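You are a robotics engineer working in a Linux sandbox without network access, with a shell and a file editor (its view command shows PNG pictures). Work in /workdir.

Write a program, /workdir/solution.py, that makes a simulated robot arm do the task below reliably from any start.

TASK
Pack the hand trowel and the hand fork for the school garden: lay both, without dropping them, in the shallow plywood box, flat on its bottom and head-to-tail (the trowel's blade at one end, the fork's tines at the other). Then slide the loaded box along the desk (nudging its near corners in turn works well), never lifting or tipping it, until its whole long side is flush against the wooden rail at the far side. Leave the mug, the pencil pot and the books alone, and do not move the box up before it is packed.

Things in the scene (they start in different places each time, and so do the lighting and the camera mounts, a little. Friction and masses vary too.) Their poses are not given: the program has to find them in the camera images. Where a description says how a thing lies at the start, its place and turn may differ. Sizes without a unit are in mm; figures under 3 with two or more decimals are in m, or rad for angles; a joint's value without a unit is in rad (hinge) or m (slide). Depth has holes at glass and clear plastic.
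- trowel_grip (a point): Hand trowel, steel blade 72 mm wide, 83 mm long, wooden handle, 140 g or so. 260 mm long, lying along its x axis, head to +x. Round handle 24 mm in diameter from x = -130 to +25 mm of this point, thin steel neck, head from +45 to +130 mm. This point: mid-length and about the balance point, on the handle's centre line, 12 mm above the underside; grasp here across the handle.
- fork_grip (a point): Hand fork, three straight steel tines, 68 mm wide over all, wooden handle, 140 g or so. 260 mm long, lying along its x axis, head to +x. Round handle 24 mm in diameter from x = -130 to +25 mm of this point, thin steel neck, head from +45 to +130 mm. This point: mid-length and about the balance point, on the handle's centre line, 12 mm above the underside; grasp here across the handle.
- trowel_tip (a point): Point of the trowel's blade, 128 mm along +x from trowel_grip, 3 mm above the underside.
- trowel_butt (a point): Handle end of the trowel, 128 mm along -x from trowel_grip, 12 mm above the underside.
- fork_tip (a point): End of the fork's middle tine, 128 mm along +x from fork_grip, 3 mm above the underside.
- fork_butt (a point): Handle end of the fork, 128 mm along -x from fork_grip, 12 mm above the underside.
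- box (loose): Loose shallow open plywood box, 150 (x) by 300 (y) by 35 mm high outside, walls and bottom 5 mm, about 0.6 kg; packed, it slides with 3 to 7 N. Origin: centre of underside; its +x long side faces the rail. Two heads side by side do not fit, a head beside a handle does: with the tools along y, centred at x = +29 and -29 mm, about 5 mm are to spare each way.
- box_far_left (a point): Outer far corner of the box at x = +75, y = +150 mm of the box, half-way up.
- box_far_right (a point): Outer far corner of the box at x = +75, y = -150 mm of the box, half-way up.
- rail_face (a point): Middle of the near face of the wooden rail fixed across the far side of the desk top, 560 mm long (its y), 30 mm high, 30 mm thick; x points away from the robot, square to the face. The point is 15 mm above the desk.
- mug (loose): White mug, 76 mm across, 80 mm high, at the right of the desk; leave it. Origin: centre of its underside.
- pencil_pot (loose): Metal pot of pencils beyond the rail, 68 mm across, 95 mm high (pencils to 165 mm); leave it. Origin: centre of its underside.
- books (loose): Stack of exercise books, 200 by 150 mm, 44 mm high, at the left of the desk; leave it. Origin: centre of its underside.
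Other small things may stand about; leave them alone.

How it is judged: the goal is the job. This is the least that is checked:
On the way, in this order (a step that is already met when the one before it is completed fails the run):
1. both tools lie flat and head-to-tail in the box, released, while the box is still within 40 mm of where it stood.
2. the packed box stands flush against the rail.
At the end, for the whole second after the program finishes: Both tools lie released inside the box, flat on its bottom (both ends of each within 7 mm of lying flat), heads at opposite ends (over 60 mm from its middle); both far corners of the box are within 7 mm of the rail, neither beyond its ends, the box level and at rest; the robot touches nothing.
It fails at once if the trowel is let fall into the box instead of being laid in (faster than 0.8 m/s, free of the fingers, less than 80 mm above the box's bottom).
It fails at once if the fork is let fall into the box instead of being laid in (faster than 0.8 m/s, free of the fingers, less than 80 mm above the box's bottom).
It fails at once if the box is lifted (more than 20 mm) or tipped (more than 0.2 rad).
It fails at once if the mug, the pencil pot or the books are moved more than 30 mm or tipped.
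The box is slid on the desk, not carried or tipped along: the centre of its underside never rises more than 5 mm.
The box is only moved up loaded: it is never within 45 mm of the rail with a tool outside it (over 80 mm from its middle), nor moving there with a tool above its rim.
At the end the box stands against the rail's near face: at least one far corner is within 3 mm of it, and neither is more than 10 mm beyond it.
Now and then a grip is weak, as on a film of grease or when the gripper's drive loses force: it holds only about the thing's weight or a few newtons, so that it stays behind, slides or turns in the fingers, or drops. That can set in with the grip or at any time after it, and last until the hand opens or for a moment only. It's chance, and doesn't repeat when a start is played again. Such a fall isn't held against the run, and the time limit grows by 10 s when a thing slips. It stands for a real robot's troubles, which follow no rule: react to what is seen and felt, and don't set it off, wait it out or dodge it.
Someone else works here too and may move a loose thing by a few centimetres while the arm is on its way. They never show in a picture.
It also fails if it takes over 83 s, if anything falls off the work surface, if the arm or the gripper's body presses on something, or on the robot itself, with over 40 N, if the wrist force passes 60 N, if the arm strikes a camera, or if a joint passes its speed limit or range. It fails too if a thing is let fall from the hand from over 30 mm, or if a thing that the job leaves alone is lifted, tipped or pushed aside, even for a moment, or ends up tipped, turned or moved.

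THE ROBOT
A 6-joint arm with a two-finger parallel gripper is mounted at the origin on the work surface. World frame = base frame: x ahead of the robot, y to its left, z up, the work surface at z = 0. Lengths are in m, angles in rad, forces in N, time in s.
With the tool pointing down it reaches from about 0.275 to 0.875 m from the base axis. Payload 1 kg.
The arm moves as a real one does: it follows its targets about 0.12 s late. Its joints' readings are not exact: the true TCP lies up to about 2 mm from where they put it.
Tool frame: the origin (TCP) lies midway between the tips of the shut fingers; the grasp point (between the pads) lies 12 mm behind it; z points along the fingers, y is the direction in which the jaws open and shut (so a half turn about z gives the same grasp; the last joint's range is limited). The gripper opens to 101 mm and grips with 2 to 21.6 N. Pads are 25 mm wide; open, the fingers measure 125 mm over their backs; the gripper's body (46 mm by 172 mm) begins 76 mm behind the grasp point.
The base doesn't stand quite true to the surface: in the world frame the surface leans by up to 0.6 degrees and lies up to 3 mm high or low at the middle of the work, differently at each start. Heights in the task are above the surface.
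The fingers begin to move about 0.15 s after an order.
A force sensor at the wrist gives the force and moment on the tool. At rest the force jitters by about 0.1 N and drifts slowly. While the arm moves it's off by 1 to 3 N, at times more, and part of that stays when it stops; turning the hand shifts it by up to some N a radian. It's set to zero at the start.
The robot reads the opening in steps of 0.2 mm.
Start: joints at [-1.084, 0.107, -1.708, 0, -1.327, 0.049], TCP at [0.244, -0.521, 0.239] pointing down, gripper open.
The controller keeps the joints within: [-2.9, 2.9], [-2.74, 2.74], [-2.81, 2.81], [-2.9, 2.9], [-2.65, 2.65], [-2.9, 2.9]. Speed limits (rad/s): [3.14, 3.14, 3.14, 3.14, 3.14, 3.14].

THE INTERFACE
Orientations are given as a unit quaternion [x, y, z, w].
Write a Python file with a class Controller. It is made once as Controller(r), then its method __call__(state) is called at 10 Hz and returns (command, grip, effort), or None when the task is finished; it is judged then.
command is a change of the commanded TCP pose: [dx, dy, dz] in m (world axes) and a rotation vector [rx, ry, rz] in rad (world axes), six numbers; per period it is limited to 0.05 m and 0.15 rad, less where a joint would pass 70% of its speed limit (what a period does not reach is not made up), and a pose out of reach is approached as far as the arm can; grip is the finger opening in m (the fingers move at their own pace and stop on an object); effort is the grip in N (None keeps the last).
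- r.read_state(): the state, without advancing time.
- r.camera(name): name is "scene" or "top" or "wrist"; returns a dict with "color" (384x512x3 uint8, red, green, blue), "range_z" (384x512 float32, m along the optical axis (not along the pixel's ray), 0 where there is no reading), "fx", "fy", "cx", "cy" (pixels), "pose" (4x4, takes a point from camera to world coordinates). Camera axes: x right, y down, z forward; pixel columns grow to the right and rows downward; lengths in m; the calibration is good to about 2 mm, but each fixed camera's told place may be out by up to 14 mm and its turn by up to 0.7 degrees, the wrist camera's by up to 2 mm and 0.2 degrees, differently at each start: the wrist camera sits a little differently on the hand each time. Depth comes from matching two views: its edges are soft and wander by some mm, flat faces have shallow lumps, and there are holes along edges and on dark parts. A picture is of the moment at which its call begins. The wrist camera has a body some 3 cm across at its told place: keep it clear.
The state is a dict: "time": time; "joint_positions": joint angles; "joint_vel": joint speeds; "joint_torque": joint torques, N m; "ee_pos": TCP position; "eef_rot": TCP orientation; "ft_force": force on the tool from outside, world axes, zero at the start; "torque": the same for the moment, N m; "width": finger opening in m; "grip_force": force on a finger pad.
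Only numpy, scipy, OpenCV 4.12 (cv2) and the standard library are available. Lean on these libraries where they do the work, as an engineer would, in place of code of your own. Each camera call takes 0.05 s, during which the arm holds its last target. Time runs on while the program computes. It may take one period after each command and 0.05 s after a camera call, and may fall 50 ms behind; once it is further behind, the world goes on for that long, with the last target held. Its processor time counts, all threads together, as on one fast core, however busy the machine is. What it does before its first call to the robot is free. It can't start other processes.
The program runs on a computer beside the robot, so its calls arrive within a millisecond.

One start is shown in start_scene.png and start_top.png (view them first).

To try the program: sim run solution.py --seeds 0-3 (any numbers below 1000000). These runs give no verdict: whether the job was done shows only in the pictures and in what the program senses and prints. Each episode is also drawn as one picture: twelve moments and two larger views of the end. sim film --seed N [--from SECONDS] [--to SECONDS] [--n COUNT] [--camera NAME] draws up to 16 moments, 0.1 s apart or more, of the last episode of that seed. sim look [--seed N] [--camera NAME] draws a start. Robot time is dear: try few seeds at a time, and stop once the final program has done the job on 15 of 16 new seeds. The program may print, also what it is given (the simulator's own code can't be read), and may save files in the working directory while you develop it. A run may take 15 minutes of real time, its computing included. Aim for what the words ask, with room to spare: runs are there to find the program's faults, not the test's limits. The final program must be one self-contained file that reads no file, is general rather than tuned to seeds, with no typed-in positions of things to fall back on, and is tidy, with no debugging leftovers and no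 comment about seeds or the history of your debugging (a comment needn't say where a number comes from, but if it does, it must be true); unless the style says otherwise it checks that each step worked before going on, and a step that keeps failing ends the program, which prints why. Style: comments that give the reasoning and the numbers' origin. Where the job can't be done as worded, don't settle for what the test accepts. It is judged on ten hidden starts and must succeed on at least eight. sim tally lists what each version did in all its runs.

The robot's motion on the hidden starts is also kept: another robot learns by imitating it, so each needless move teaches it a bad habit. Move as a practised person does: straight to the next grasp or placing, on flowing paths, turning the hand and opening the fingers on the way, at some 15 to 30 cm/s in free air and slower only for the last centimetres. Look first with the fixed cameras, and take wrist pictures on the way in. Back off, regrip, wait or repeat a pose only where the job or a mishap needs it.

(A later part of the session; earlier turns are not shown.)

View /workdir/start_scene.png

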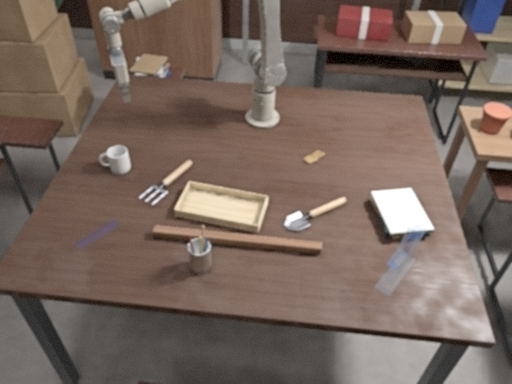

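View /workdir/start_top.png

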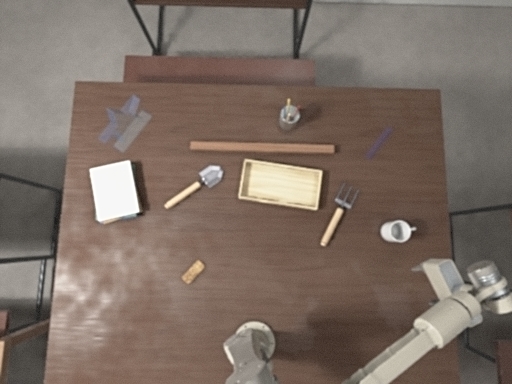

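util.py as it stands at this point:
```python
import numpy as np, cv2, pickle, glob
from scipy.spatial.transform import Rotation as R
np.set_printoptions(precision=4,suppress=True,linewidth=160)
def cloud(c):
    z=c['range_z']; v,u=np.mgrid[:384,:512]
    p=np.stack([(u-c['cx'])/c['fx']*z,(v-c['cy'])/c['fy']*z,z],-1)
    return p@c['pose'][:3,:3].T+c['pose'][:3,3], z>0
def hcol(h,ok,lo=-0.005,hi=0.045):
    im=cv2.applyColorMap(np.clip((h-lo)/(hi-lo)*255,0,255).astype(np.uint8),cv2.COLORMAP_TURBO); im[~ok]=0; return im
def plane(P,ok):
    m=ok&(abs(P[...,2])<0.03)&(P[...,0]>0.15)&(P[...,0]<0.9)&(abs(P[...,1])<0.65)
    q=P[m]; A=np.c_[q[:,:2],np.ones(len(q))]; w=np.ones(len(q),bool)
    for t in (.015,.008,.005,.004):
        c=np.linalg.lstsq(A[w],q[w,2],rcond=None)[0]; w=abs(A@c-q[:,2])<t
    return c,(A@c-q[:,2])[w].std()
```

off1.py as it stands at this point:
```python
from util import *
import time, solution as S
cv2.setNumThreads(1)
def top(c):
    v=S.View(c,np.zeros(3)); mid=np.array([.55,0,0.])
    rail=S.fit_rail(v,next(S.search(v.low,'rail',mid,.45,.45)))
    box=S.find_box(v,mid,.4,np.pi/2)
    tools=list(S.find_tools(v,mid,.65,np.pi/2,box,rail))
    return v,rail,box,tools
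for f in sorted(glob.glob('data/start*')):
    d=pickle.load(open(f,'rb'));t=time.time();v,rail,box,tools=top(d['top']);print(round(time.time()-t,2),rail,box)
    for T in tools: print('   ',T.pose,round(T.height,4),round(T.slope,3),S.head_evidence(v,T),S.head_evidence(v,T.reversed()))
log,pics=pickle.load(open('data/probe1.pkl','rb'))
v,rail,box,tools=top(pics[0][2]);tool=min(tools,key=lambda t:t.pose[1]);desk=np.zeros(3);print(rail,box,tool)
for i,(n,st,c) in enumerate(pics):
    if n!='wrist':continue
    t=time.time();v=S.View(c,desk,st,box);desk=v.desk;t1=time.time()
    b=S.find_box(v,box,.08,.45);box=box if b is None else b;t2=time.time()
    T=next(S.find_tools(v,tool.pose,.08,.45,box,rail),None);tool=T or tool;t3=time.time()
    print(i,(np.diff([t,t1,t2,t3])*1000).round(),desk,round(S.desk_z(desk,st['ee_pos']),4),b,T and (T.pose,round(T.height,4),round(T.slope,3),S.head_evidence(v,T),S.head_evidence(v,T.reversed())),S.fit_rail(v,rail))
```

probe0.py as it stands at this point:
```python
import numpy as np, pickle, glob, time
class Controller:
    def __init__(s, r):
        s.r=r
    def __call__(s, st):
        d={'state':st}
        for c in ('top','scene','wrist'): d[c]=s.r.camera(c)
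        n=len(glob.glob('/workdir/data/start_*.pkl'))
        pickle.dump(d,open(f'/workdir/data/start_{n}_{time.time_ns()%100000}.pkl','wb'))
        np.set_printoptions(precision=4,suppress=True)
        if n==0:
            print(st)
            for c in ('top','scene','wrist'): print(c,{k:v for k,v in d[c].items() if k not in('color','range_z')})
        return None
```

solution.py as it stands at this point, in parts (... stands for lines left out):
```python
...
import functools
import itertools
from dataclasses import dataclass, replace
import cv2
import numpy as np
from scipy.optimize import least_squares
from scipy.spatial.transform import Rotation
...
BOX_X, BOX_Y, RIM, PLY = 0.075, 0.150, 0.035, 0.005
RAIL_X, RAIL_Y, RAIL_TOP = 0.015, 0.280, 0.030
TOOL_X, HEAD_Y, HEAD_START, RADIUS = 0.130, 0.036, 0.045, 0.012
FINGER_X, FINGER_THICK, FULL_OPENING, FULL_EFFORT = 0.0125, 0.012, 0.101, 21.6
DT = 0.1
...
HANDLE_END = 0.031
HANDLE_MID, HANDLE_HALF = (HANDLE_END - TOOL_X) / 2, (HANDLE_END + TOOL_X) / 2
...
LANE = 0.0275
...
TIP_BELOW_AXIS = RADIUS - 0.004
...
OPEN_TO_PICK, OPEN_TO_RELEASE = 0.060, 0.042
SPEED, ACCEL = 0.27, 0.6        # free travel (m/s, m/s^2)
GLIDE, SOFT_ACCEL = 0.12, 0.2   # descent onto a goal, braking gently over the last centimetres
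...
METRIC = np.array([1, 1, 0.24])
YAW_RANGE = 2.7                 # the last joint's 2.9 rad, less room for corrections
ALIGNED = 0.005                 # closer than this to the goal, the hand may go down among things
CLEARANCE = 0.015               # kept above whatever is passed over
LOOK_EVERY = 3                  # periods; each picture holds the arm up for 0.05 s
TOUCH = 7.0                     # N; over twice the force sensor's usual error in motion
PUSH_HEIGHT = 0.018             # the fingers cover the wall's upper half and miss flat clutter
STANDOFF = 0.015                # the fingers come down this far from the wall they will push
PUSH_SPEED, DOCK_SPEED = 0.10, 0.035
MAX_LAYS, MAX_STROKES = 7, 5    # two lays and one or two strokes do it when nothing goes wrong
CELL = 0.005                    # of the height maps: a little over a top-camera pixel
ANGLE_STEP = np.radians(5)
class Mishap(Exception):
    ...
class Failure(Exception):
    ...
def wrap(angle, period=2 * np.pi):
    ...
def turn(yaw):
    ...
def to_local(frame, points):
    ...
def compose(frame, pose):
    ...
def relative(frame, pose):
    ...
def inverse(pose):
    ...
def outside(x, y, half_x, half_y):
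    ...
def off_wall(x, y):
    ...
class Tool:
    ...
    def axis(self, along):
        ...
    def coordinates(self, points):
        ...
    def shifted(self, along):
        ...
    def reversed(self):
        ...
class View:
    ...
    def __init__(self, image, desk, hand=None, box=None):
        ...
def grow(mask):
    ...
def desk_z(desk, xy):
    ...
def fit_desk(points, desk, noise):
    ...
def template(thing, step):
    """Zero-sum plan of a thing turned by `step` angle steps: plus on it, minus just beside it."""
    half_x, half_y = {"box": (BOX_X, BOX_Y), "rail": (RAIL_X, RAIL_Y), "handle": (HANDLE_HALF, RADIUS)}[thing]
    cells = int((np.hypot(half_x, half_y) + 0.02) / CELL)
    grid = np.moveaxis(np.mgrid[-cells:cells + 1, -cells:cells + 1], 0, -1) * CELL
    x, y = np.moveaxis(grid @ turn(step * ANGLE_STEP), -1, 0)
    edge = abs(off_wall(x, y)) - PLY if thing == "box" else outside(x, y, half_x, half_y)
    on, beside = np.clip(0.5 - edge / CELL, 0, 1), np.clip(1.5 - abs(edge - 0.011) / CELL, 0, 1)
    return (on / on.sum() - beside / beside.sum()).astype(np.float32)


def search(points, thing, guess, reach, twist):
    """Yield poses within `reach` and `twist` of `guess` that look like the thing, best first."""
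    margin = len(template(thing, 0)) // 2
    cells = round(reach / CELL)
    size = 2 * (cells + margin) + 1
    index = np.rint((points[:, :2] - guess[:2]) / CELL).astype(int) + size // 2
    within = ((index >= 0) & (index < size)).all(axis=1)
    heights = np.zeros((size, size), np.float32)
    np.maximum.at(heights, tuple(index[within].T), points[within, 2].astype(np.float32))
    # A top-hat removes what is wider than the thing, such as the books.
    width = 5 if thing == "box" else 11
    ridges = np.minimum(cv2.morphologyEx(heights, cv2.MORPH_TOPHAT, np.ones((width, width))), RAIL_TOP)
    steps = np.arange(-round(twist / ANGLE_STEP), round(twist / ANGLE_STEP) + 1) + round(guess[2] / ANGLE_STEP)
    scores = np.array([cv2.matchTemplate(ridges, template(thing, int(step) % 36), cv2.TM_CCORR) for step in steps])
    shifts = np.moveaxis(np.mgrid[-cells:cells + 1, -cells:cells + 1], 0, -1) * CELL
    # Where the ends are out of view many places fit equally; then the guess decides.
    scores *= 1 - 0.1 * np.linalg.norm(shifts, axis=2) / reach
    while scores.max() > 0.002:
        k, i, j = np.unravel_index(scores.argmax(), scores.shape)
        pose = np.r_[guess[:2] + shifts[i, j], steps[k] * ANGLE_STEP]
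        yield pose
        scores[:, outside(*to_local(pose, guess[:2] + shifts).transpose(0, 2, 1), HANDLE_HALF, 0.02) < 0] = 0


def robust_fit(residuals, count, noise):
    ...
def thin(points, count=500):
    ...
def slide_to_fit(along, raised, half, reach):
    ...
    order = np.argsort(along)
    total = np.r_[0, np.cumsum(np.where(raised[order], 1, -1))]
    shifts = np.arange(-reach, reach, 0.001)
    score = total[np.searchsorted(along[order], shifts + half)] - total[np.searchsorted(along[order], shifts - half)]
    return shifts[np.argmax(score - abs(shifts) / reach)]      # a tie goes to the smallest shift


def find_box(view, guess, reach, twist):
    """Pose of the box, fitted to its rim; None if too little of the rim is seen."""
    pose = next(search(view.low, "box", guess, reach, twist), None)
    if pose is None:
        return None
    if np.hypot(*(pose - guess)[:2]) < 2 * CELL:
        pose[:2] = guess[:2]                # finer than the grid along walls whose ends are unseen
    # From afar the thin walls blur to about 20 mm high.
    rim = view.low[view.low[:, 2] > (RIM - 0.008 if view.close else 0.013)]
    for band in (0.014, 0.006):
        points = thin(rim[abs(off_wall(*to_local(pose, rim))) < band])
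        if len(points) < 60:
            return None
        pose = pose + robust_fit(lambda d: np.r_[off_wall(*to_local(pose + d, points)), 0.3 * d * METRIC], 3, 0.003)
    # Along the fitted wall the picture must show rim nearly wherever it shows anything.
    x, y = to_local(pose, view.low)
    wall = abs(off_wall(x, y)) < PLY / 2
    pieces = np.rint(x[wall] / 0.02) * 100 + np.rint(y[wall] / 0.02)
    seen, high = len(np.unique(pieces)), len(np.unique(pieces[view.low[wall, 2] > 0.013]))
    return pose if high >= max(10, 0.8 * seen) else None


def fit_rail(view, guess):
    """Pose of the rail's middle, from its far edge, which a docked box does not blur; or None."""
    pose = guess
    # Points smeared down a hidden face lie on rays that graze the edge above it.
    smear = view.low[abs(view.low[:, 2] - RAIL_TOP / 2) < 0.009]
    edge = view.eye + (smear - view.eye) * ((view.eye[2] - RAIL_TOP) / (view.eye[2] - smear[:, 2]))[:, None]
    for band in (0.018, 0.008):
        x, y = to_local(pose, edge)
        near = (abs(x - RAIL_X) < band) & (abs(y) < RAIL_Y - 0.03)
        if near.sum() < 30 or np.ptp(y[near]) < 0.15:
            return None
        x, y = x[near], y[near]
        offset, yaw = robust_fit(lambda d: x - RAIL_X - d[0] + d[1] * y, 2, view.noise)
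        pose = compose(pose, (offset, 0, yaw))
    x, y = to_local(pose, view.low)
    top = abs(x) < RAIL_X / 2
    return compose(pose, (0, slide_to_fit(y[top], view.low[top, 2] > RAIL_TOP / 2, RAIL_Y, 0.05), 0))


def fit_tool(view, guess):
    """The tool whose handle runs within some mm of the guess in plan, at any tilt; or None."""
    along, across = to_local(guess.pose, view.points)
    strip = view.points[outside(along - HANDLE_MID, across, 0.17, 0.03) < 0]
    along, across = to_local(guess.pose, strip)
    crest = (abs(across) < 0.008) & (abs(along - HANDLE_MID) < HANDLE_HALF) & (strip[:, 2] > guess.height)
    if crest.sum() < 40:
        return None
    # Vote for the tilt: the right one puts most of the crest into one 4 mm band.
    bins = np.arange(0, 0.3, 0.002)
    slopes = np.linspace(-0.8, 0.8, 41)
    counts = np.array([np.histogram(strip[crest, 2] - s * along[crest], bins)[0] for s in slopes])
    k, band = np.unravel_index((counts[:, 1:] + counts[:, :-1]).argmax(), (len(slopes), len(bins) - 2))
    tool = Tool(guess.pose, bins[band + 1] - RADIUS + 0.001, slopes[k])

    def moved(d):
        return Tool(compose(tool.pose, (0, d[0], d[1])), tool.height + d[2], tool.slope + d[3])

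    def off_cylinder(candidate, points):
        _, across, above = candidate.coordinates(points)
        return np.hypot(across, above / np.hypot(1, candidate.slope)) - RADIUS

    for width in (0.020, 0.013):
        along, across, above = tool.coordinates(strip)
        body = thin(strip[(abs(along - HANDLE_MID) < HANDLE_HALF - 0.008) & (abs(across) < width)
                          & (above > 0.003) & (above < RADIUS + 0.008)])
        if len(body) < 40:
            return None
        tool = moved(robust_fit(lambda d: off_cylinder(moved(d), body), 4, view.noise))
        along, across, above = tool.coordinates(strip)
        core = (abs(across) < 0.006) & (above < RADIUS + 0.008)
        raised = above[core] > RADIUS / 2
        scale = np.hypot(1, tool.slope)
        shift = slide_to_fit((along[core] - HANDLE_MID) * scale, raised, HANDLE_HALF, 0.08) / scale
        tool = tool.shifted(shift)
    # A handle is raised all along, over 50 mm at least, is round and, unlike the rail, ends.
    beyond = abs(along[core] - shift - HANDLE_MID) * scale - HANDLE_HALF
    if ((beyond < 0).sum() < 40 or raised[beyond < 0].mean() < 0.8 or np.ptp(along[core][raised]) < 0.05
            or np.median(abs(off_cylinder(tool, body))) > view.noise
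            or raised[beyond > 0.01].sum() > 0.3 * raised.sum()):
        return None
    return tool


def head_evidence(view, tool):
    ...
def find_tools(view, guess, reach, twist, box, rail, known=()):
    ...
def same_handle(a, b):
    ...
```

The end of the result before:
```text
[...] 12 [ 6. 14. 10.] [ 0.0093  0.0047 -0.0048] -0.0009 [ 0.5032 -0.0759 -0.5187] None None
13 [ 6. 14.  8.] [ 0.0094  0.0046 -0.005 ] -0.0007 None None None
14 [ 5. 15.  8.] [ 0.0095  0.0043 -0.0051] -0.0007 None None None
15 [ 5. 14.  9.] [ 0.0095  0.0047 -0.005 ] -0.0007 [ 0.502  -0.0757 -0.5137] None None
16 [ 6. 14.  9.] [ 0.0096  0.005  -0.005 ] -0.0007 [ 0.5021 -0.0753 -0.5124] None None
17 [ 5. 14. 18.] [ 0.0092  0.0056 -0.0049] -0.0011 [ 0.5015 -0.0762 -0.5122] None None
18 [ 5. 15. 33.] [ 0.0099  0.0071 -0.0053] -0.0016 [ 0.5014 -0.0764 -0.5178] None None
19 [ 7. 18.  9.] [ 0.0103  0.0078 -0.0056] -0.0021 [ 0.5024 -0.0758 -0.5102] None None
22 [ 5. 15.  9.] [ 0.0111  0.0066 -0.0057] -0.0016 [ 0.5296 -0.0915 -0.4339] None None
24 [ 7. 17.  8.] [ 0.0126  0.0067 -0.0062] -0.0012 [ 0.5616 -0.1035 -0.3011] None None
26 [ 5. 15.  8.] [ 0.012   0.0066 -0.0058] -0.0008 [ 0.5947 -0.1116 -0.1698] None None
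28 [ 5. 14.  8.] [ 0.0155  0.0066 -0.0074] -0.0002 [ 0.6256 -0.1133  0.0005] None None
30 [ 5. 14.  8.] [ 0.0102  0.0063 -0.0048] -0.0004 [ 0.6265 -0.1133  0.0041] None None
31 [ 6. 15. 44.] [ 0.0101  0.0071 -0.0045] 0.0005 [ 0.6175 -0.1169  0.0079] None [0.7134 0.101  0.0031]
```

```bash
cd /workdir; cat > dbg.py <<'E'
from util import *
import solution as S, itertools
log,pics=pickle.load(open('data/probe1.pkl','rb'))
box=np.array([0.5032,-0.0759,-0.5187]);desk=np.array([0.0093,0.0047,-0.0048])
for i in (7,13,14):
    n,st,c=pics[i];v=S.View(c,desk,st,box)
    print(i,[S.relative(box,p) for p in itertools.islice(S.search(v.low,'box',box,.08,.45),3)])
    x,y=S.to_local(box,v.low);m=(abs(y)<.05)&(v.low[:,2]>.008)
    for sg in (1,-1):
        print([(h,(np.percentile(x[m&(x*sg>0)&(abs(v.low[:,2]-h)<.001)],[10,50,90])*1000).round(1)) for h in (.012,.02,.026,.03,.032,.034) if (m&(x*sg>0)&(abs(v.low[:,2]-h)<.001)).any()])
E
python3 dbg.py
```

```text
7 [array([ 0.    ,  0.    , -0.0049]), array([-0.0168, -0.1017,  0.3442]), array([-0.0391, -0.0223,  0.3442])]
[]
[]
13 [array([-0.0006,  0.0112, -0.0049]), array([-0.0012, -0.018 , -0.0049]), array([-0.0019, -0.0471, -0.0049])]
[(0.012, array([68.7, 69.3, 82. ])), (0.02, array([68.7, 69.3, 78.4])), (0.026, array([68.7, 69. , 70. ])), (0.03, array([68.6, 69. , 69.6])), (0.032, array([68.7, 69.5, 73.6])), (0.034, array([69.2, 70.7, 72.7]))]
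[(0.012, array([-86.1, -71. , -70.4])), (0.02, array([-71.9, -70.8, -70. ])), (0.026, array([-78. , -70.7, -70.1])), (0.03, array([-76.4, -71. , -70.3])), (0.032, array([-75.5, -71.3, -70.4])), (0.034, array([-74.2, -72.3, -70.9]))]
14 [array([-0.0012,  0.0223, -0.0049]), array([-0.0019, -0.0068, -0.0049]), array([-0.0006, -0.0291, -0.0049])]
[(0.012, array([68.5, 69. , 69.7])), (0.02, array([68.3, 69.2, 79.2])), (0.026, array([68.1, 69. , 75.8])), (0.03, array([68.3, 69.1, 74.3])), (0.032, array([68.4, 69.3, 73. ])), (0.034, array([68.9, 70.4, 72.5]))]
[(0.012, array([-84.9, -70.9, -70.4])), (0.02, array([-71.7, -71.1, -70.4])), (0.026, array([-78.5, -71.1, -70.2])), (0.03, array([-76.5, -71.1, -70.2])), (0.032, array([-75.3, -71.2, -70.5])), (0.034, array([-74.4, -72.5, -71. ]))]
```

```bash
cd /workdir; python3 - <<'E'
s=open('solution.py').read()
def rep(a,b):
    global s
    assert s.count(a)==1,a
    s=s.replace(a,b)
rep('''    """Zero-sum plan of a thing turned by `step` angle steps: plus on it, minus just beside it."""''','''    """Plan of a thing turned by `step` angle steps: plus on it, minus just beside it."""''')
rep("on / on.sum() - beside / beside.sum()","on / on.sum() - 0.6 * beside / beside.sum()")
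rep('''    heights = np.zeros((size, size), np.float32)
    np.maximum.at(heights, tuple(index[within].T), points[within, 2].astype(np.float32))
    # A top-hat removes what is wider than the thing, such as the books.
    width = 5 if thing == "box" else 11
    ridges = np.minimum(cv2.morphologyEx(heights, cv2.MORPH_TOPHAT, np.ones((width, width))), RAIL_TOP)
''','''    heights = np.full((size, size), -1, np.float32)
    np.maximum.at(heights, tuple(index[within].T), points[within, 2].astype(np.float32))
    heights = np.where(heights < -0.5, cv2.dilate(heights, np.ones((3, 3))), heights)   # fill pinholes
    # A top-hat removes what is wider than the thing, such as the books.  Flat ground then counts
    # slightly against a pose, and ground that is not seen does not count.
    width = 5 if thing == "box" else 11
    ridges = cv2.morphologyEx(np.maximum(heights, 0), cv2.MORPH_TOPHAT, np.ones((width, width)))
    ridges = (np.minimum(ridges, RAIL_TOP) - 0.008) * (heights > -0.5)
''')
rep("while scores.max() > 0.002:","while scores.max() > 0.001:")
a=s.index("def find_box");b=s.index("def fit_rail")
s=s[:a]+'''def find_box(view, guess, reach, twist):
    """Pose of the box, fitted to its walls; None if the picture does not settle it."""
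    pose = next(search(view.low, "box", guess, reach, twist), None)
    if pose is None:
        return None
    # From afar the thin walls blur to 20 mm high; from close by the tools' heads are left out.
    tall = view.low[view.low[:, 2] > (0.022 if view.close else 0.013)]
    for band in (0.014, 0.007):
        points = thin(tall[abs(off_wall(*to_local(pose, tall))) < band])
        if len(points) < 60:
            return None
        # Below the rim a wall shows the face that is turned to the camera, 2.5 mm off its middle.
        (x, y), (eye_x, eye_y) = to_local(pose, points), to_local(pose, view.eye)
        on_end = abs(y) - BOX_Y > abs(x) - BOX_X
        eye_off = np.where(on_end, eye_y * np.sign(y) - BOX_Y, eye_x * np.sign(x) - BOX_X)
        face = np.clip(eye_off / 0.02, -1, 1) * PLY / 2 * (points[:, 2] < RIM - 0.002)
        pose = pose + robust_fit(lambda d: np.r_[off_wall(*to_local(pose + d, points)) - face, 0.1 * d * METRIC],
                                 3, band / 4)
    if on_end.all():
        return None
    if not (on_end & (abs(x) < BOX_X - 0.02)).sum() > 10:
        # With no end wall in view the guess stands lengthwise, unless the box has clearly moved.
        across, along, yaw = relative(pose, guess)
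        if abs(across) > 0.007 or abs(yaw) > 0.04:
            return None
        pose = compose(pose, (0, along, 0))
    # Cut into 20 mm pieces, the fitted wall must stand up nearly wherever anything is seen of it.
    x, y = to_local(pose, view.low)
    wall = abs(off_wall(x, y)) < PLY * 0.7
    pieces = np.rint(x[wall] / 0.02) * 100 + np.rint(y[wall] / 0.02)
    seen, high = len(np.unique(pieces)), len(np.unique(pieces[view.low[wall, 2] > 0.013]))
    return pose if high >= max(9, 0.85 * seen) else None


'''+s[b:]
rep("across, 0.17, 0.03) < 0]","across, 0.17, 0.05) < 0]")
rep('''    # A handle is raised all along, over 50 mm at least, is round and, unlike the rail, ends.
    beyond = abs(along[core] - shift - HANDLE_MID) * scale - HANDLE_HALF
    if ((beyond < 0).sum() < 40 or raised[beyond < 0].mean() < 0.8 or np.ptp(along[core][raised]) < 0.05
            or np.median(abs(off_cylinder(tool, body))) > view.noise
            or raised[beyond > 0.01].sum() > 0.3 * raised.sum()):
        return None
    return tool
''','''    beyond = abs(along - shift - HANDLE_MID) * scale - HANDLE_HALF
    inner = raised[beyond[core] < 0]
    solid = len(inner) >= 40 and inner.mean() > 0.8 and np.ptp(along[core][raised]) > 0.05
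    round_ = np.median(abs(off_cylinder(tool, body))) < view.noise
    ends = raised[beyond[core] > 0.01].sum() < 0.3 * raised.sum()                       # unlike the rail
    flanks = [above[(beyond < 0) & (side * across > 0.02)] > RADIUS / 2 for side in (1, -1)]
    narrow = all(flank.sum() <= 0.75 * len(flank) for flank in flanks)                  # unlike the books
    return tool if solid and round_ and ends and narrow else None
''')
s+='''

# ---------------------------------------------------------------- planning

def over_box(tool, box):
    """Whether any part of the tool is in the box or on its rim."""
    spine = tool.axis(np.linspace(-TOOL_X, TOOL_X, 14))
    return bool((off_wall(*to_local(box, spine)) < RADIUS).any())


def flat_in_box(tool, box):
    """Both ends inside and within 5 mm of lying flat: the 7 mm allowed, less the fit's error."""
    ends = tool.axis([-TOOL_X, TOOL_X])
    return bool((off_wall(*to_local(box, ends)) < 0.005).all() and (abs(ends[:, 2] - PLY - RADIUS) < 0.005).all())


def head_end(tool, box):
    """+1 or -1: the end of the box (its y) that the tool's head points to."""
    return np.sign(relative(box, tool.pose)[2])


def slot_beside(tool, box):
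    """Pose in the box's frame for a tool to lie head-to-tail beside this one; None if no room."""
    x, _ = to_local(box, tool.axis([-TOOL_X, -HEAD_START, HEAD_START, TOOL_X]))
    side = -np.sign(x.mean())
    # At either end a head lies beside a handle, and the new head must also clear the wall.
    first, last = (side * x).max() + HEAD_Y + RADIUS, BOX_X - PLY - HEAD_Y
    if not flat_in_box(tool, box) or last - first < 0.005:
        return None
    return np.array([side * (first + last) / 2, 0, -head_end(tool, box) * np.pi / 2])


def reachable_yaws(pose, period):
    """The pose's yaw and its repeats, as far as the last joint (zero when radial) reaches."""
    radial = np.arctan2(pose[1], pose[0])
    yaws = radial + wrap(pose[2] - radial, period) + period * np.arange(-1, 2)
    return yaws[abs(yaws - radial) < YAW_RANGE]


def plan_grasp(view, tool, box):
    """Place along the handle, near the balance point, and opening that keep the fingers clear."""
    around = np.linspace(0, 2 * np.pi, 700)
    rim = np.clip(0.2 * np.c_[np.cos(around), np.sin(around)], [-BOX_X, -BOX_Y], [BOX_X, BOX_Y])
    rim = np.c_[box[:2] + rim @ turn(box[2]).T, np.full(len(rim), RIM)]     # known even where hidden
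    along, across, above = tool.coordinates(np.r_[view.points, rim])
    # The handle's own smeared edge reaches 20 mm from its axis.
    in_the_way = (above > 0.002 - TIP_BELOW_AXIS) & (abs(across) > 0.02) & (abs(across) < 0.06)
    along, across = along[in_the_way], abs(across[in_the_way])
    options = []
    for offset in (0, -0.01, 0.01, -0.02, -0.03):
        beside = np.sort(np.r_[across[abs(along - offset) < FINGER_X + 0.005], [1] * 5])
        opening = 2 * (beside[4] - FINGER_THICK - 0.005)     # the fifth nearest: not a stray point
        options.append((offset, np.clip(opening, 2 * RADIUS + 0.008, OPEN_TO_PICK)))
    return max(options, key=lambda option: min(option[1], OPEN_TO_RELEASE))


def roll_out(start, heading, radius):
    """Box poses, 2 mm apart, as its centre runs along `heading` (its own frame) while it squares up.

    The poses are in the rail's frame, where square is a yaw of zero.
    """
    travel = np.arange(200) * 0.002
    yaw = np.sign(start[2]) * np.maximum(abs(start[2]) - travel / radius, 0)
    steps = 0.002 * np.c_[np.cos(yaw + heading), np.sin(yaw + heading)]
    return np.c_[start[:2] + np.cumsum(steps, axis=0) - steps, yaw]


def roll_to_rail(start, crab):
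    """Box poses up to flush, on an arc that is over 10 mm before the rail is reached."""
    to_go = -RAIL_X - BOX_X - start[0]
    radius = np.clip((to_go - 0.01) / max(abs(np.sin(start[2])), 1e-3), 0.15, 0.26)
    path = roll_out(start, crab, radius)
    return path[:max(np.searchsorted(path[:, 0], -RAIL_X - BOX_X), 2)]


def plan_stroke(box, rail):
    """The next push as (box poses, hand pose in the box's frame, whether it ends at the rail).

    A box that stands on its corners takes an arc of 0.26 m radius if pushed about 40 mm off
    centre, towards the corner that lags.  The hand goes there; with fingers 60 mm to either side
    it still spans the centre, and so can go on straight.  The fingers' friction also allows a
    push up to 0.25 rad askew.  If the box would overhang the rail even so, it is first pushed
    along from its end.
    """
    start = relative(rail, box)
    room = RAIL_Y - BOX_Y
    crabs = -np.sign(start[1]) * np.linspace(0, 0.25, 6)
    paths = [roll_to_rail(start, crab) for crab in crabs]
    spare = np.array([room - abs(path[-1, 1]) for path in paths])
    k = np.argmax(np.minimum(spare, 0.03))
    docks = spare[k] > 0.015                # three times the error of the rail's ends
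    if docks:
        offset = 0.04 * np.clip(start[2] / 0.15, -1, 1) - BOX_X * np.tan(crabs[k])
        path, hand = paths[k], np.array([-BOX_X - FINGER_X, np.clip(offset, -0.042, 0.042), 0])
    else:
        side = np.sign(start[1])
        path = roll_out(start, -side * np.pi / 2, 0.3)
        enough = next((i for i in range(5, len(path)) if side * roll_to_rail(path[i], 0)[-1, 1] < room - 0.035), -1)
        path, hand = path[:enough], np.array([0, side * (BOX_Y + FINGER_X), -side * np.pi / 2])
    return np.array([compose(rail, pose) for pose in path]), hand, docks


def approach_speed(distance, accel, limit):
    """Fastest speed from which braking in whole periods still stops within the distance."""
    half_step = accel * DT / 2
    return min(np.sqrt(2 * accel * distance + half_step ** 2) - half_step, distance / DT, limit)


# ---------------------------------------------------------------- the job

class Controller:
    """The job is a generator that moves `target`, `opening` on and yields once per period."""

    def __init__(self, robot):
        cv2.setNumThreads(1)                # all threads' time counts
        for thing, step in itertools.product(("box", "rail", "handle"), range(36)):
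            template(thing, step)
        self.robot = robot
        self.job = self.run()
        self.state = self.target = None
        self.velocity = np.zeros(4)
        self.opening = FULL_OPENING
        self.desk = np.zeros(3)
        self.box = self.rail = self.obstacles = None
        self.tools, self.homes = [], []     # as last seen, and where they lay at the start
        self.lost = set()                   # tools that have left the hand unplanned
        self.top_poses, self.top_errors = {}, {}

    def __call__(self, state):
        self.state = state
        if self.target is None:
            self.target = self.hand()
        before = self.target.copy()
        try:
            next(self.job)
        except StopIteration:
            return None
        except Failure as reason:
            self.say(f"giving up: {reason}")
            return None
        x, y, yaw, z = self.target - before
        return np.array([x, y, z, 0, 0, yaw]), self.opening, FULL_EFFORT

    def say(self, text):
        print(f"{self.state['time']:5.1f} s  {text}")

    def run(self):
        self.survey()
        yield from self.pack()
        yield from self.slide()

    # -- what is where

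    def hand(self):
        """The measured hand pose."""
        x_axis = Rotation.from_quat(self.state["eef_rot"]).as_matrix()[:, 0]
        x, y, z = self.state["ee_pos"]
        return np.array([x, y, np.arctan2(x_axis[1], x_axis[0]), z])

    def survey(self):
        """Find everything with the top camera, over the whole of the arm's reach ahead."""
        middle = np.array([0.575, 0, 0])
        for _ in range(3):
            view = View(self.robot.camera("top"), np.zeros(3))
            rails = (fit_rail(view, pose) for pose in itertools.islice(search(view.low, "rail", middle, 0.4, 0.45), 3))
            self.rail = next((rail for rail in rails if rail is not None), None)
            self.box = find_box(view, middle, 0.4, np.pi / 2)
            if self.rail is None or self.box is None:
                continue
            self.box[2] = self.rail[2] + wrap(self.box[2] - self.rail[2], np.pi)    # +x faces the rail
            found = find_tools(view, middle, 0.6, np.pi / 2, self.box, self.rail)
            self.tools = list(itertools.islice((tool for tool in found if tool.height < 2 * RADIUS), 2))
            if len(self.tools) == 2:
                break
        else:
            raise Failure("the top camera does not show the rail, the box and both tools")
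        self.homes = [tool.pose for tool in self.tools]
        self.top_poses = {"rail": self.rail, "box": self.box, **dict(enumerate(self.homes))}
        # Things that stand higher than the rim; the robot's own foot is not one of them.
        points = view.points
        self.obstacles = thin(points[(points[:, 2] > RIM + 0.02) & (np.hypot(*points[:, :2].T) > 0.2)], 800)

    def register(self, name, pose):
        """Correct the rail by the top camera's error, which each first wrist sighting reveals.

        The median of the three is still right if someone has moved one of the things meanwhile.
        """
        if name not in self.top_errors:
            self.top_errors[name] = (pose - self.top_poses[name])[:2]
            self.rail = self.top_poses["rail"] + np.r_[np.median(list(self.top_errors.values()), axis=0), 0]

    def look(self):
        """Take a wrist picture and update the desk and the box.  Returns it and whether the box showed."""
        view = View(self.robot.camera("wrist"), self.desk, self.state, self.box)
        self.desk = view.desk
        box = find_box(view, self.box, 0.08, 0.4)
        if box is not None:
            self.tools = [replace(tool, pose=compose(box, relative(self.box, tool.pose)))
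                          if flat_in_box(tool, self.box) else tool for tool in self.tools]
            self.box = box
            self.register("box", box)
        return view, box is not None

    def track(self, view, i):
        """Update tool i from the picture; returns whether it showed."""
        other, (reach, twist) = self.tools[1 - i], (0.08, 0.45)
        if i in self.lost:
            # It may have fallen anywhere near, and have knocked the other one on its way.
            reach, twist = 0.15, np.pi / 2
            if np.hypot(*(other.pose - self.tools[i].pose)[:2]) < 0.3:
                other = self.tools[1 - i] = next(find_tools(view, other.pose, 0.03, 0.3, self.box, self.rail), other)
        tool = next(find_tools(view, self.tools[i].pose, reach, twist, self.box, self.rail, [other]), None)
        if tool is not None:
            self.tools[i] = tool
            self.lost.discard(i)
            self.register(i, tool.pose)
        return tool is not None

    # -- moving

    def z_at(self, pose, height):
        return desk_z(self.desk, pose) + height

    def safe_height(self, start, goal, half_x, half_y):
        """Height at which a rectangle can sweep from one planar pose to another."""
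        # 40 mm more all round allow for the top camera's error and for things being moved.
        hit = np.zeros(len(self.obstacles), bool)
        for pose in np.linspace(start, goal, 12):
            hit |= outside(*to_local(pose, self.obstacles), half_x, half_y) < 0.04
        return self.obstacles[hit, 2].max(initial=RIM) + CLEARANCE

    def steer(self, goal, floor, cruise):
        """Move the target one period towards the goal; returns whether it is there.

        The path is an arch: up to the z `floor` before going sideways, on up towards `cruise`,
        and down in a glide timed to pass `floor` just as the sideways travel ends.  It is worked
        out afresh each period, so a goal that a picture has moved only bends it.
        """
        off = (goal[:3] - self.target[:3]) * METRIC
        distance, z = np.linalg.norm(off), self.target[3]
        wanted = np.zeros(4)
        # The sideways move starts gently, so it may begin while the clearance is still being gained.
        if distance > 0 and (distance < ALIGNED or z > floor - CLEARANCE):
            wanted[:3] = off / distance * approach_speed(distance, ACCEL, SPEED)
        braking = SPEED ** 2 / (2 * ACCEL)
        time_left = (distance + braking) / SPEED if distance > braking else np.sqrt(2 * distance / ACCEL)
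        summit = max(floor, goal[3], min(cruise, floor + GLIDE * (time_left - 0.3)))
        if distance < ALIGNED:
            limit = GLIDE if goal[3] < z < floor + 0.02 else 0.7 * SPEED
            wanted[3] = np.sign(goal[3] - z) * approach_speed(abs(goal[3] - z), SOFT_ACCEL, limit)
        elif z < summit:
            wanted[3] = approach_speed(summit - z, ACCEL, 0.7 * SPEED)
        elif z - max(floor, goal[3]) > 0.7 * GLIDE * time_left:
            wanted[3] = -min((z - max(floor, goal[3])) / max(time_left, DT), 0.7 * SPEED)
        change, most = wanted - self.velocity, 1.25 * ACCEL * DT
        self.velocity[:3] += change[:3] * most / max(np.linalg.norm(change[:3]), most)
        self.velocity[3] += np.clip(change[3], -most, most)
        self.target += self.velocity * DT / np.r_[METRIC, 1]
        return np.linalg.norm((goal - self.target) * np.r_[METRIC, 1]) < 0.0005

    def halt(self):
        """Stop where the hand really is, which takes the load off whatever it has met."""
        self.target += np.r_[self.hand() - self.target] * [1, 1, 0, 1]
        self.velocity[:] = 0

    def travel(self, what, aim, look, cruise):
        """Go down onto a goal, looking on the way; returns how far above it something was touched.

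        `aim()` gives the goal and the z to stay above until over it; `look()` takes a picture
        and says whether it confirmed the goal.  Unconfirmed, the hand rises for a wider view.
        """
        seen, blind = False, 0
        forces = [self.state["ft_force"]]
        for tick in itertools.count():
            goal, floor = aim()
            above = np.linalg.norm((goal - self.target)[:3] * METRIC) < 3 * ALIGNED
            committed = seen and above and self.state["ee_pos"][2] < floor + CLEARANCE
            if not committed and tick % LOOK_EVERY == 0:
                seen = look()
                blind = blind + 1 if above and not seen else 0
                if blind > 8:
                    raise Failure(f"the wrist camera cannot find {what}")
                goal, floor = aim()
            # The sensor's zero wanders as the hand turns, so compare with the last second.
            if np.linalg.norm(self.state["ft_force"] - np.median(forces[-10:], axis=0)) > TOUCH and tick > 3:
                if not committed:
                    self.halt()
                    raise Mishap(f"bumped into something on the way to {what}")
                self.halt()
                return self.target[3] - goal[3]
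            forces.append(self.state["ft_force"])
            if not seen:
                goal = np.r_[goal[:3], floor + (0.15 if blind > 1 else 0)]
            there = self.steer(goal, floor, self.z_at(goal, cruise))
            yield
            if there and seen:
                return 0.0

    def rise(self, height):
        """Start straight up, returning under way once the target has passed the height."""
        z = self.z_at(self.target, height)
        while self.target[3] < z:
            self.steer(np.r_[self.target[:3], z + 0.06], z, z)
            yield

    def wait(self, seconds):
        self.velocity[:] = 0
        for _ in range(round(seconds / DT)):
            yield

    # -- packing

    def pack(self):
        for _ in range(MAX_LAYS):
            i = self.next_tool()
            if i is None:
                self.say("both tools lie flat and head-to-tail in the box")
                return
            try:
                held = yield from self.pick(i)
                yield from self.lay(i, held)
            except Mishap as mishap:
                self.say(f"{mishap}; trying again")
                yield from self.recover(i)
        if self.next_tool() is not None:
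            raise Failure(f"the tools are not packed after {MAX_LAYS} tries")

    def next_tool(self):
        """Index of the tool to move next, or None when the box is packed."""
        a, b = self.tools
        if flat_in_box(a, self.box) and flat_in_box(b, self.box) and head_end(a, self.box) != head_end(b, self.box):
            return None
        # What lies badly in or on the box comes first, from the top down; otherwise the nearest.
        wrong = [i for i in (0, 1) if slot_beside(self.tools[i], self.box) is None] or [0, 1]
        return max(wrong, key=lambda i: self.tools[i].height if over_box(self.tools[i], self.box)
                   else -np.hypot(*(self.tools[i].pose - self.target[:3])[:2]))

    def slots(self, i):
        """Where tool i may go, in the box's frame; none if the other tool is in the way."""
        other = self.tools[1 - i]
        if over_box(other, self.box):
            slot = slot_beside(other, self.box)
            return [] if slot is None else [slot]
        side = 1 if to_local(self.box, self.tools[i].pose)[0] > 0 else -1
        return [np.array([side * LANE, 0, end * np.pi / 2]) for end in (1, -1)]

    def destination(self, i, hand_yaw, held):
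        """The slot (None: back to its start) that turns the hand least, and the hand's yaw there."""
        options = []
        for slot in self.slots(i) or [None]:
            place = self.homes[i] if slot is None else compose(self.box, slot)
            options += [(slot, yaw) for yaw in reachable_yaws(compose(place, inverse(held)),
                                                              np.pi if slot is None else 2 * np.pi)]
        return min(options, key=lambda option: abs(option[1] - hand_yaw), default=(None, np.inf))

    def pick(self, i):
        """Grasp tool i; returns its pose in the hand's frame, with the axis's height over the TCP."""
        def turning(yaw):
            held = np.array([0, 0, wrap(self.tools[i].pose[2] - yaw)])
            return abs(yaw - self.target[2]) + abs(self.destination(i, yaw, held)[1] - yaw)

        yaw = min(reachable_yaws(self.tools[i].pose, np.pi), key=turning)
        offset = 0.0

        def aim():
            grip = self.tools[i].shifted(offset)
            # A tool flat on the desk has a known height; the fit would only add its noise.
            height = RADIUS if grip.height < RADIUS + 0.002 else grip.height
            goal = np.r_[grip.pose[:2], yaw + wrap(grip.pose[2] - yaw, np.pi),
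                         self.z_at(grip.pose, height - TIP_BELOW_AXIS)]
            safe = self.safe_height(self.target[:3], goal[:3], FINGER_X, OPEN_TO_PICK / 2 + FINGER_THICK)
            return goal, self.z_at(goal, max(safe, height + RADIUS + CLEARANCE))

        def look():
            nonlocal offset
            if np.hypot(*(self.tools[i].pose - self.hand()[:3])[:2]) > 0.25:
                return False                # still out of view
            view, _ = self.look()
            if not self.track(view, i):
                return False
            offset, self.opening = plan_grasp(view, self.tools[i], self.box)
            return True

        if self.state["ee_pos"][2] > self.z_at(self.target, RIM):
            self.opening = OPEN_TO_PICK
        short = yield from self.travel("the tool", aim, look, cruise=0.12)
        if short > 0.006:
            raise Mishap("the fingers landed on something beside the handle")
        # The fingers start 0.15 s late, which gives the arm time to settle.
        self.opening = 0.0
        for _ in range(12):
            width = self.state["width"]
            yield from self.wait(DT)
            if self.state["grip_force"] > 0.5 and abs(self.state["width"] - width) < 0.001:
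                break
        if abs(self.state["width"] - 2 * RADIUS) > 0.005:
            raise Mishap(f"the fingers closed to {self.state['width'] * 1000:.0f} mm, not on a handle")
        tool, hand = self.tools[i], self.hand()
        flip = np.pi * round(wrap(tool.pose[2] - hand[2]) / np.pi)
        return Tool(np.array([-offset * np.cos(flip), 0, flip]), TIP_BELOW_AXIS - offset * tool.slope, tool.slope)

    def in_world(self, held):
        """The held tool, where the measured hand pose puts it."""
        hand = self.hand()
        return Tool(compose(hand[:3], held.pose), hand[3] - desk_z(self.desk, hand) + held.height, held.slope)

    def lay(self, i, held):
        """Carry tool i to its slot, watching it in the fingers, lay it down and let go."""
        slot, yaw = self.destination(i, self.target[2], held.pose)
        if slot is None:
            self.say("the other tool lies in the way; putting this one aside")

        def aim():
            self.tools[i] = self.in_world(held)
            if self.state["width"] < 2 * RADIUS - 0.006:
                raise Mishap("the tool slipped out of the fingers")
            place = self.homes[i] if slot is None else compose(self.box, slot)
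            pose = compose(place, inverse(held.pose))
            pose[2] = yaw + wrap(pose[2] - yaw, np.pi)
            # Half a millimetre more sets it down for certain, with 2 N at the arm's 4 N/mm.
            rest = RADIUS + (0 if slot is None else PLY) - 0.0005
            # If it has tilted in the fingers its low end must clear things; it levels on landing.
            droop = TOOL_X * abs(np.sin(np.arctan(held.slope)))
            safe = self.safe_height(compose(self.target[:3], held.pose), compose(pose, held.pose), TOOL_X, HEAD_Y)
            return (np.r_[pose, self.z_at(place, rest - held.height)],
                    self.z_at(place, safe + droop + RADIUS - held.height))

        def look():
            nonlocal held
            view, box_seen = self.look()
            expected, hand = self.in_world(held), self.hand()
            tool = fit_tool(view, replace(expected, height=expected.height - 0.01))
            if tool is not None and abs(tool.height - expected.height) < 0.02:
                # The pads hold it parallel to them; the rest is measured, and in the same picture
                # as the box, so that the camera's own offset cancels.
                held = Tool(np.r_[relative(hand[:3], tool.pose)[:2], held.pose[2]],
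                            held.height + tool.height - expected.height, tool.slope)
            return box_seen or slot is None

        # A low arch keeps a fall harmless, should the grip fail.
        yield from self.rise(0.012)
        for _ in range(3):
            try:
                short = yield from self.travel("the box", aim, look, cruise=0.085)
            except Mishap as mishap:
                if self.state["width"] < 2 * RADIUS - 0.006:
                    raise
                self.say(f"{mishap}; going over it")
            else:
                if short < 0.02:
                    break
                self.say("the tool or a finger met the rim; looking again")
            yield from self.rise(0.10)
        else:
            raise Failure("the tool will not go down into the box")
        yield from self.wait(DT)
        self.opening = OPEN_TO_RELEASE
        yield from self.wait(3 * DT)
        self.tools[i] = replace(self.in_world(held), slope=0.0)
        yield from self.rise(RIM + 0.005)
        view, _ = self.look()
        if not self.track(view, i):
            raise Mishap("the tool is not where it was laid")
        if slot is not None and not flat_in_box(self.tools[i], self.box):
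            self.say("the tool does not lie flat; laying it again")

    def recover(self, i):
        """Open the hand and find tool i again, from just high enough to see it."""
        self.opening = max(self.opening, OPEN_TO_RELEASE)
        self.lost.add(i)
        above = np.r_[self.tools[i].pose[:2], self.target[2], self.z_at(self.target, 0.2)]
        for tick in range(40):
            self.steer(above, self.z_at(above, RIM + CLEARANCE), above[3])
            yield
            # Half a second lets a fallen tool come to rest.
            if tick >= 4 and tick % 2 == 0 and self.track(self.look()[0], i):
                return
        raise Failure("the tool cannot be found again")

    # -- sliding

    def slide(self):
        for _ in range(MAX_STROKES):
            try:
                docks = yield from self.stroke()
            except Mishap as mishap:
                self.say(f"{mishap}; trying again")
                yield from self.rise(RIM + 2 * CLEARANCE)
                continue
            if docks and (yield from self.inspect()):
                return
        raise Failure(f"the box is not flush with the rail after {MAX_STROKES} pushes")

    def stroke(self):
        """Come down beside the box and push it once; returns whether that was up to the rail."""
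        path, contact, docks = plan_stroke(self.box, self.rail)

        def hand_at(box, back=0.0):
            pose = compose(compose(box, contact), (-back, 0, 0))
            yaw = min(reachable_yaws(pose, np.pi), key=lambda yaw: abs(yaw - self.target[2]))
            return np.r_[pose[:2], yaw, self.z_at(pose, PUSH_HEIGHT)]

        def aim():
            goal = hand_at(self.box, STANDOFF)
            if self.state["ee_pos"][2] > self.z_at(goal, RIM):
                self.opening = FULL_OPENING
            return goal, self.z_at(goal, self.safe_height(self.target[:3], goal[:3], FINGER_X, BOX_X))

        def look():
            nonlocal path, contact, docks
            before, (_, seen) = self.box, self.look()
            plan = plan_stroke(self.box, self.rail)
            # Noise must not swap one kind of stroke for the other on the way there.
            if plan[2] == docks or np.hypot(*(self.box - before)[:2]) > 0.008:
                path, contact, docks = plan
            return seen

        if (yield from self.travel("the box", aim, look, cruise=0.11)) > 0.008:
            raise Mishap("the fingers landed on something beside the box")
        # The hand rides with the box.  At the rail it goes on, as the arm gives about 1 mm per N.
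        poses = [self.target.copy()] + [hand_at(box) for box in path]
        planned = len(poses) - 1
        if docks:
            poses.append(poses[-1] + np.r_[0.05 * turn(self.rail[2])[:, 0], 0, 0])
        poses = np.array(poses)
        poses[:, 2] = np.unwrap(poses[:, 2], period=np.pi)
        yield from self.push(poses, planned, contact, docks)
        return docks

    def push(self, poses, planned, contact, docks):
        """Follow the hand poses, beyond index `planned` until the rail resists; then back off."""
        marks = np.r_[0, np.cumsum(np.linalg.norm(np.diff(poses[:, :2], axis=0), axis=1) + 1e-9)]
        flip = np.pi * round(wrap(self.target[2] - self.box[2] - contact[2]) / np.pi)
        zero, sliding = self.state["ft_force"], []
        done = speed = lift = 0.0
        while done < marks[-1]:
            forward = turn(self.target[2] + flip)[:, 0]
            force = self.state["ft_force"] - zero
            resistance, left = -force[:2] @ forward, marks[planned] - done
            if left > 0.01 and resistance > 1.5:
                sliding.append(resistance)
            # 5 N more than it took to slide (at most 7 N, says the task) is the rail.
            if np.linalg.norm(force[:2]) > 22 or (docks and left < 0 and resistance > np.median(sliding or [7]) + 5):
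                break
            # As the arm gives way its fingers also bear down on the wall, which adds to the
            # box's friction; rising 0.1 mm per N and period eases that without ever lifting it.
            lift = max(lift + 0.0001 * (force[2] - 2.5), 0)
            ending = np.sqrt((DOCK_SPEED if docks else 0.02) ** 2 + 2 * SOFT_ACCEL * max(left - 0.005, 0))
            speed = min(speed + SOFT_ACCEL * DT * 1.5, PUSH_SPEED, ending)
            done += speed * DT
            self.target = np.array([np.interp(done, marks, column) for column in poses.T]) + [0, 0, 0, lift]
            yield
        yield from self.wait(2 * DT)        # the arm arrives this much later
        hand = self.hand()
        box = compose(hand[:3] - [0, 0, flip], inverse(contact))
        box[2] = self.box[2] + wrap(box[2] - self.box[2])
        self.tools = [replace(tool, pose=compose(box, relative(self.box, tool.pose))) for tool in self.tools]
        self.box = box
        # The fingers must leave the wall before they rise, or their friction would tip the box.
        while (self.target[:2] - hand[:2]) @ forward > -0.008:
            self.steer(np.r_[hand[:2] - STANDOFF * forward, self.target[2], hand[3]], -1, -1)
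            yield

    def inspect(self):
        """Rise to where the wrist camera sees box and rail together; returns whether all is well."""
        pose = compose(self.box, (-0.015, 0, 0))
        goal = np.r_[pose[:2], self.target[2], self.z_at(pose, 0.155)]
        while not self.steer(goal, self.z_at(pose, RIM + 2 * CLEARANCE), goal[3]):
            yield
        for _ in range(3):
            yield from self.wait(DT)
            view, box_seen = self.look()
            rail = fit_rail(view, self.rail)
            if box_seen and rail is not None:
                break
        else:
            raise Failure("the wrist camera does not show the box and the rail")
        self.rail = rail
        x, y = to_local(rail, np.array([compose(self.box, (BOX_X, end * BOX_Y, 0)) for end in (1, -1)]))
        gaps, spare = -RAIL_X - x, RAIL_Y - abs(y).max()
        self.say(f"far corners {gaps[0] * 1000:.1f} and {gaps[1] * 1000:.1f} mm from the rail, "
                 f"{spare * 1000:.0f} mm within its ends")
        if gaps.min() > 0.002 or gaps.max() > 0.004 or spare < 0.005:
            return False
        if not all([self.track(view, i) for i in (0, 1)]) or self.next_tool() is not None:
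            raise Failure("the box is at the rail, but the tools no longer show as packed")
        self.say("done")
        return True
'''
open('solution.py','w').write(s)
E
python3 off1.py | sed 's/np.float64//g;s/array//g'
cat > devtail.py <<'E'

import pickle as _p, time as _t, os as _o
_Base = Controller
class _Spy:
    def __init__(s, r, c): s.r, s.c = r, c
    def camera(s, n):
        im = s.r.camera(n); c = s.c
        c.pics.append(dict(name=n, state=c.state, im=im, box=None if c.box is None else c.box.copy(), desk=c.desk.copy(), rail=c.rail, tools=[(t.pose.copy(), t.height, t.slope) for t in c.tools]))
        return im
class Controller(_Base):
    def __init__(s, r):
        super().__init__(r); s.robot = _Spy(r, s); s.pics = []; s.log = []
    def dump(s):
        s.robot.camera('top')
        n = 'run_%d.pkl' % (_t.time_ns() // 1000 % 10**10)
        _p.dump((s.log, s.pics), open('/workdir/data/' + n, 'wb')); print(n)
        print('tools in box', [(relative(s.box, t.pose).round(4).tolist(), round(float(t.height), 4), round(float(t.slope), 3)) for t in s.tools], {k: v.round(3).tolist() for k, v in s.top_errors.items()})
    def __call__(s, st):
        t = _t.process_time()
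        try: out = super().__call__(st)
        except Exception:
            s.dump(); raise
        s.log.append((st, s.target.copy(), s.opening, _t.process_time() - t))
        if out is None: s.dump()
        return out
E
cat > log.py <<'E'
from util import *
import sys
log,pics=pickle.load(open('data/'+sys.argv[1],'rb'))
a,b=float(sys.argv[2]),float(sys.argv[3]);prev=None
for st,q,o,cpu in log:
    if a<=st['time']<=b and prev is not None:
        d=(q-prev)*10
        print(f"{st['time']:5.2f} T {q[0]*1e3:6.1f} {q[1]*1e3:6.1f} {q[3]*1e3:6.1f} {q[2]:6.3f} v {np.hypot(d[0],d[1]):.2f} {d[3]:5.2f} {d[2]:5.2f} | {' '.join(f'{x*1e3:6.1f}' for x in st['ee_pos'])} F {' '.join(f'{x:5.1f}' for x in st['ft_force'])} w {o*1e3:.0f} {st['width']*1e3:.1f} g {st['grip_force']:.1f} cpu {cpu*1e3:.0f}")
    prev=q
E
```

```text
0.45 [0.7156 0.092  0.005 ] [ 0.5057 -0.0881 -0.5149]
    [ 0.4722 -0.3393 -0.2441] 0.0124 0.01 0.791907514450867 0.0
    [0.4771 0.3093 0.5004] 0.0103 -0.01 0.45588235294117646 0.0
0.4 [ 0.6377 -0.0998 -0.0575] [ 0.5284  0.0107 -0.0736]
    [ 0.4516 -0.3022 -0.2265] 0.0091 0.001 0.4101123595505618 0.0
    [ 0.5264  0.2979 -0.2721] 0.0062 -0.041 0.844776119402985 0.0
0.42 [ 0.6769  0.1053 -0.0541] [0.5062 0.1121 0.1697]
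    [ 0.509  -0.2919 -0.0896] 0.0095 -0.014 0.8436578171091446 0.0
    [0.449  0.3466 0.0296] 0.0093 -0.014 0.6072423398328691 0.0
0.4 [0.6939 0.0999 0.0591] [ 0.4623  0.0343 -0.2802]
    [ 0.5057  0.308  -0.2024] 0.0119 0.024 0.5347432024169184 0.0
    [ 0.5652 -0.244   0.1964] 0.0094 -0.033 0.2676923076923077 0.0
0.34 [ 0.6816  0.059  -0.0328] [ 0.477  -0.0072 -0.3835]
    [ 0.4327 -0.3426 -0.2047] 0.0084 -0.035 0.923943661971831 0.0
    [0.391  0.4217 0.5738] 0.0075 0.006 0.38274932614555257 0.0
0.34 [ 0.692 -0.001 -0.004] [ 0.4566  0.0848 -0.1432]
    [ 0.5408 -0.2118  0.7623] 0.0099 -0.021 0.8810198300283286 0.0
    [0.4508 0.312  0.1999] 0.0086 -0.001 0.3146067415730337 0.0
[0.7156 0.092  0.005 ] [ 0.5057 -0.0881 -0.5149] Tool(pose=([ 0.4722, -0.3393, -0.2441]), height=(0.012407173483172395), slope=(0.009620577528086935))
1 [10. 12. 30.] [ 0.0141  0.0057 -0.0047] -0.0041 None (([ 0.4705, -0.3277, -0.227 ]), (0.0108), (-0.007), (0.5426829268292683), (0.0)) None
2 [11. 19. 28.] [ 0.0136  0.006  -0.0047] -0.0037 None (([ 0.4684, -0.3279, -0.2413]), (0.0117), (0.004), (0.6454849498327759), None) None
3 [ 9. 20. 31.] [ 0.013   0.0063 -0.0048] -0.0029 [ 0.5039 -0.0776 -0.5141] (([ 0.4565, -0.306 , -0.229 ]), (0.0114), (0.001), (0.8634663341645885), (0.0)) None
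4 [ 8. 20. 32.] [ 0.012   0.0061 -0.0049] -0.0022 None (([ 0.4555, -0.3058, -0.2287]), (0.0116), (-0.001), (0.8918032786885246), (0.0)) None
5 [11. 21. 31.] [ 0.0114  0.0064 -0.0047] -0.0016 [ 0.5026 -0.0772 -0.5109] (([ 0.4563, -0.3063, -0.2347]), (0.0114), (-0.003), (0.9042635658914728), None) None
6 [10. 22. 30.] [ 0.0116  0.0063 -0.0048] -0.0015 [ 0.5019 -0.0773 -0.5068] (([ 0.4552, -0.3059, -0.2336]), (0.0116), (0.0), (0.9032382420971473), None) None
7 [ 9. 20. 30.] [ 0.0116  0.0062 -0.0048] -0.0015 None (([ 0.4551, -0.3058, -0.2284]), (0.0116), (0.0), (0.907955124936257), None) None
8 [ 8. 19. 31.] [ 0.011   0.0064 -0.0045] -0.0015 None (([ 0.4559, -0.3062, -0.2329]), (0.0114), (-0.002), (0.9115864527629234), None) None
9 [ 9. 20. 30.] [ 0.0111  0.0061 -0.0048] -0.0014 None (([ 0.4559, -0.3063, -0.2349]), (0.0114), (-0.002), (0.9087122526900382), None) None
10 [ 8. 20. 29.] [ 0.0104  0.006  -0.0047] -0.0013 [ 0.5024 -0.0772 -0.5139] (([ 0.454 , -0.3058, -0.2321]), (0.0116), (0.002), (0.8804940065383219), None) None
11 [ 8. 21. 57.] [ 0.0094  0.0046 -0.0047] -0.001 [ 0.5019 -0.0772 -0.5083] None None
12 [ 8. 22. 32.] [ 0.0093  0.0047 -0.0048] -0.0009 [ 0.5015 -0.0775 -0.5104] None None
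13 [ 8. 21. 13.] [ 0.0094  0.0046 -0.005 ] -0.0007 [ 0.5014 -0.0774 -0.511 ] None None
14 [ 8. 21. 13.] [ 0.0095  0.0043 -0.0051] -0.0007 [ 0.5014 -0.0774 -0.5091] None None
15 [ 8. 22. 33.] [ 0.0095  0.0047 -0.005 ] -0.0007 [ 0.5012 -0.0773 -0.5095] None None
16 [ 8. 22. 34.] [ 0.0096  0.005  -0.005 ] -0.0007 [ 0.5013 -0.077  -0.51  ] None None
17 [ 9. 22. 63.] [ 0.0092  0.0056 -0.0049] -0.0011 [ 0.5011 -0.0768 -0.5094] None None
18 [ 9. 22. 50.] [ 0.0099  0.0071 -0.0053] -0.0016 [ 0.5008 -0.0771 -0.5117] None None
19 [ 8. 21. 44.] [ 0.0103  0.0078 -0.0056] -0.0021 [ 0.501  -0.0768 -0.5098] None None
22 [ 7. 23. 13.] [ 0.0111  0.0065 -0.0057] -0.0016 [ 0.5274 -0.0931 -0.4322] None None
24 [ 7. 22. 15.] [ 0.0121  0.0068 -0.006 ] -0.0012 [ 0.5598 -0.1056 -0.3004] None None
26 [ 7. 21. 11.] [ 0.0122  0.0065 -0.0059] -0.0008 [ 0.5931 -0.114  -0.1694] None None
28 [ 7. 21. 11.] [ 0.015   0.0065 -0.0072] -0.0002 [ 0.6244 -0.1161 -0.0016] None None
30 [ 7. 21. 13.] [ 0.0094  0.0064 -0.0045] -0.0004 [ 0.6252 -0.1161  0.0042] None None
31 [ 8. 23. 49.] [ 0.0101  0.0071 -0.0045] 0.0005 [ 0.6172 -0.116   0.0058] None [0.7134 0.101  0.0031]
```

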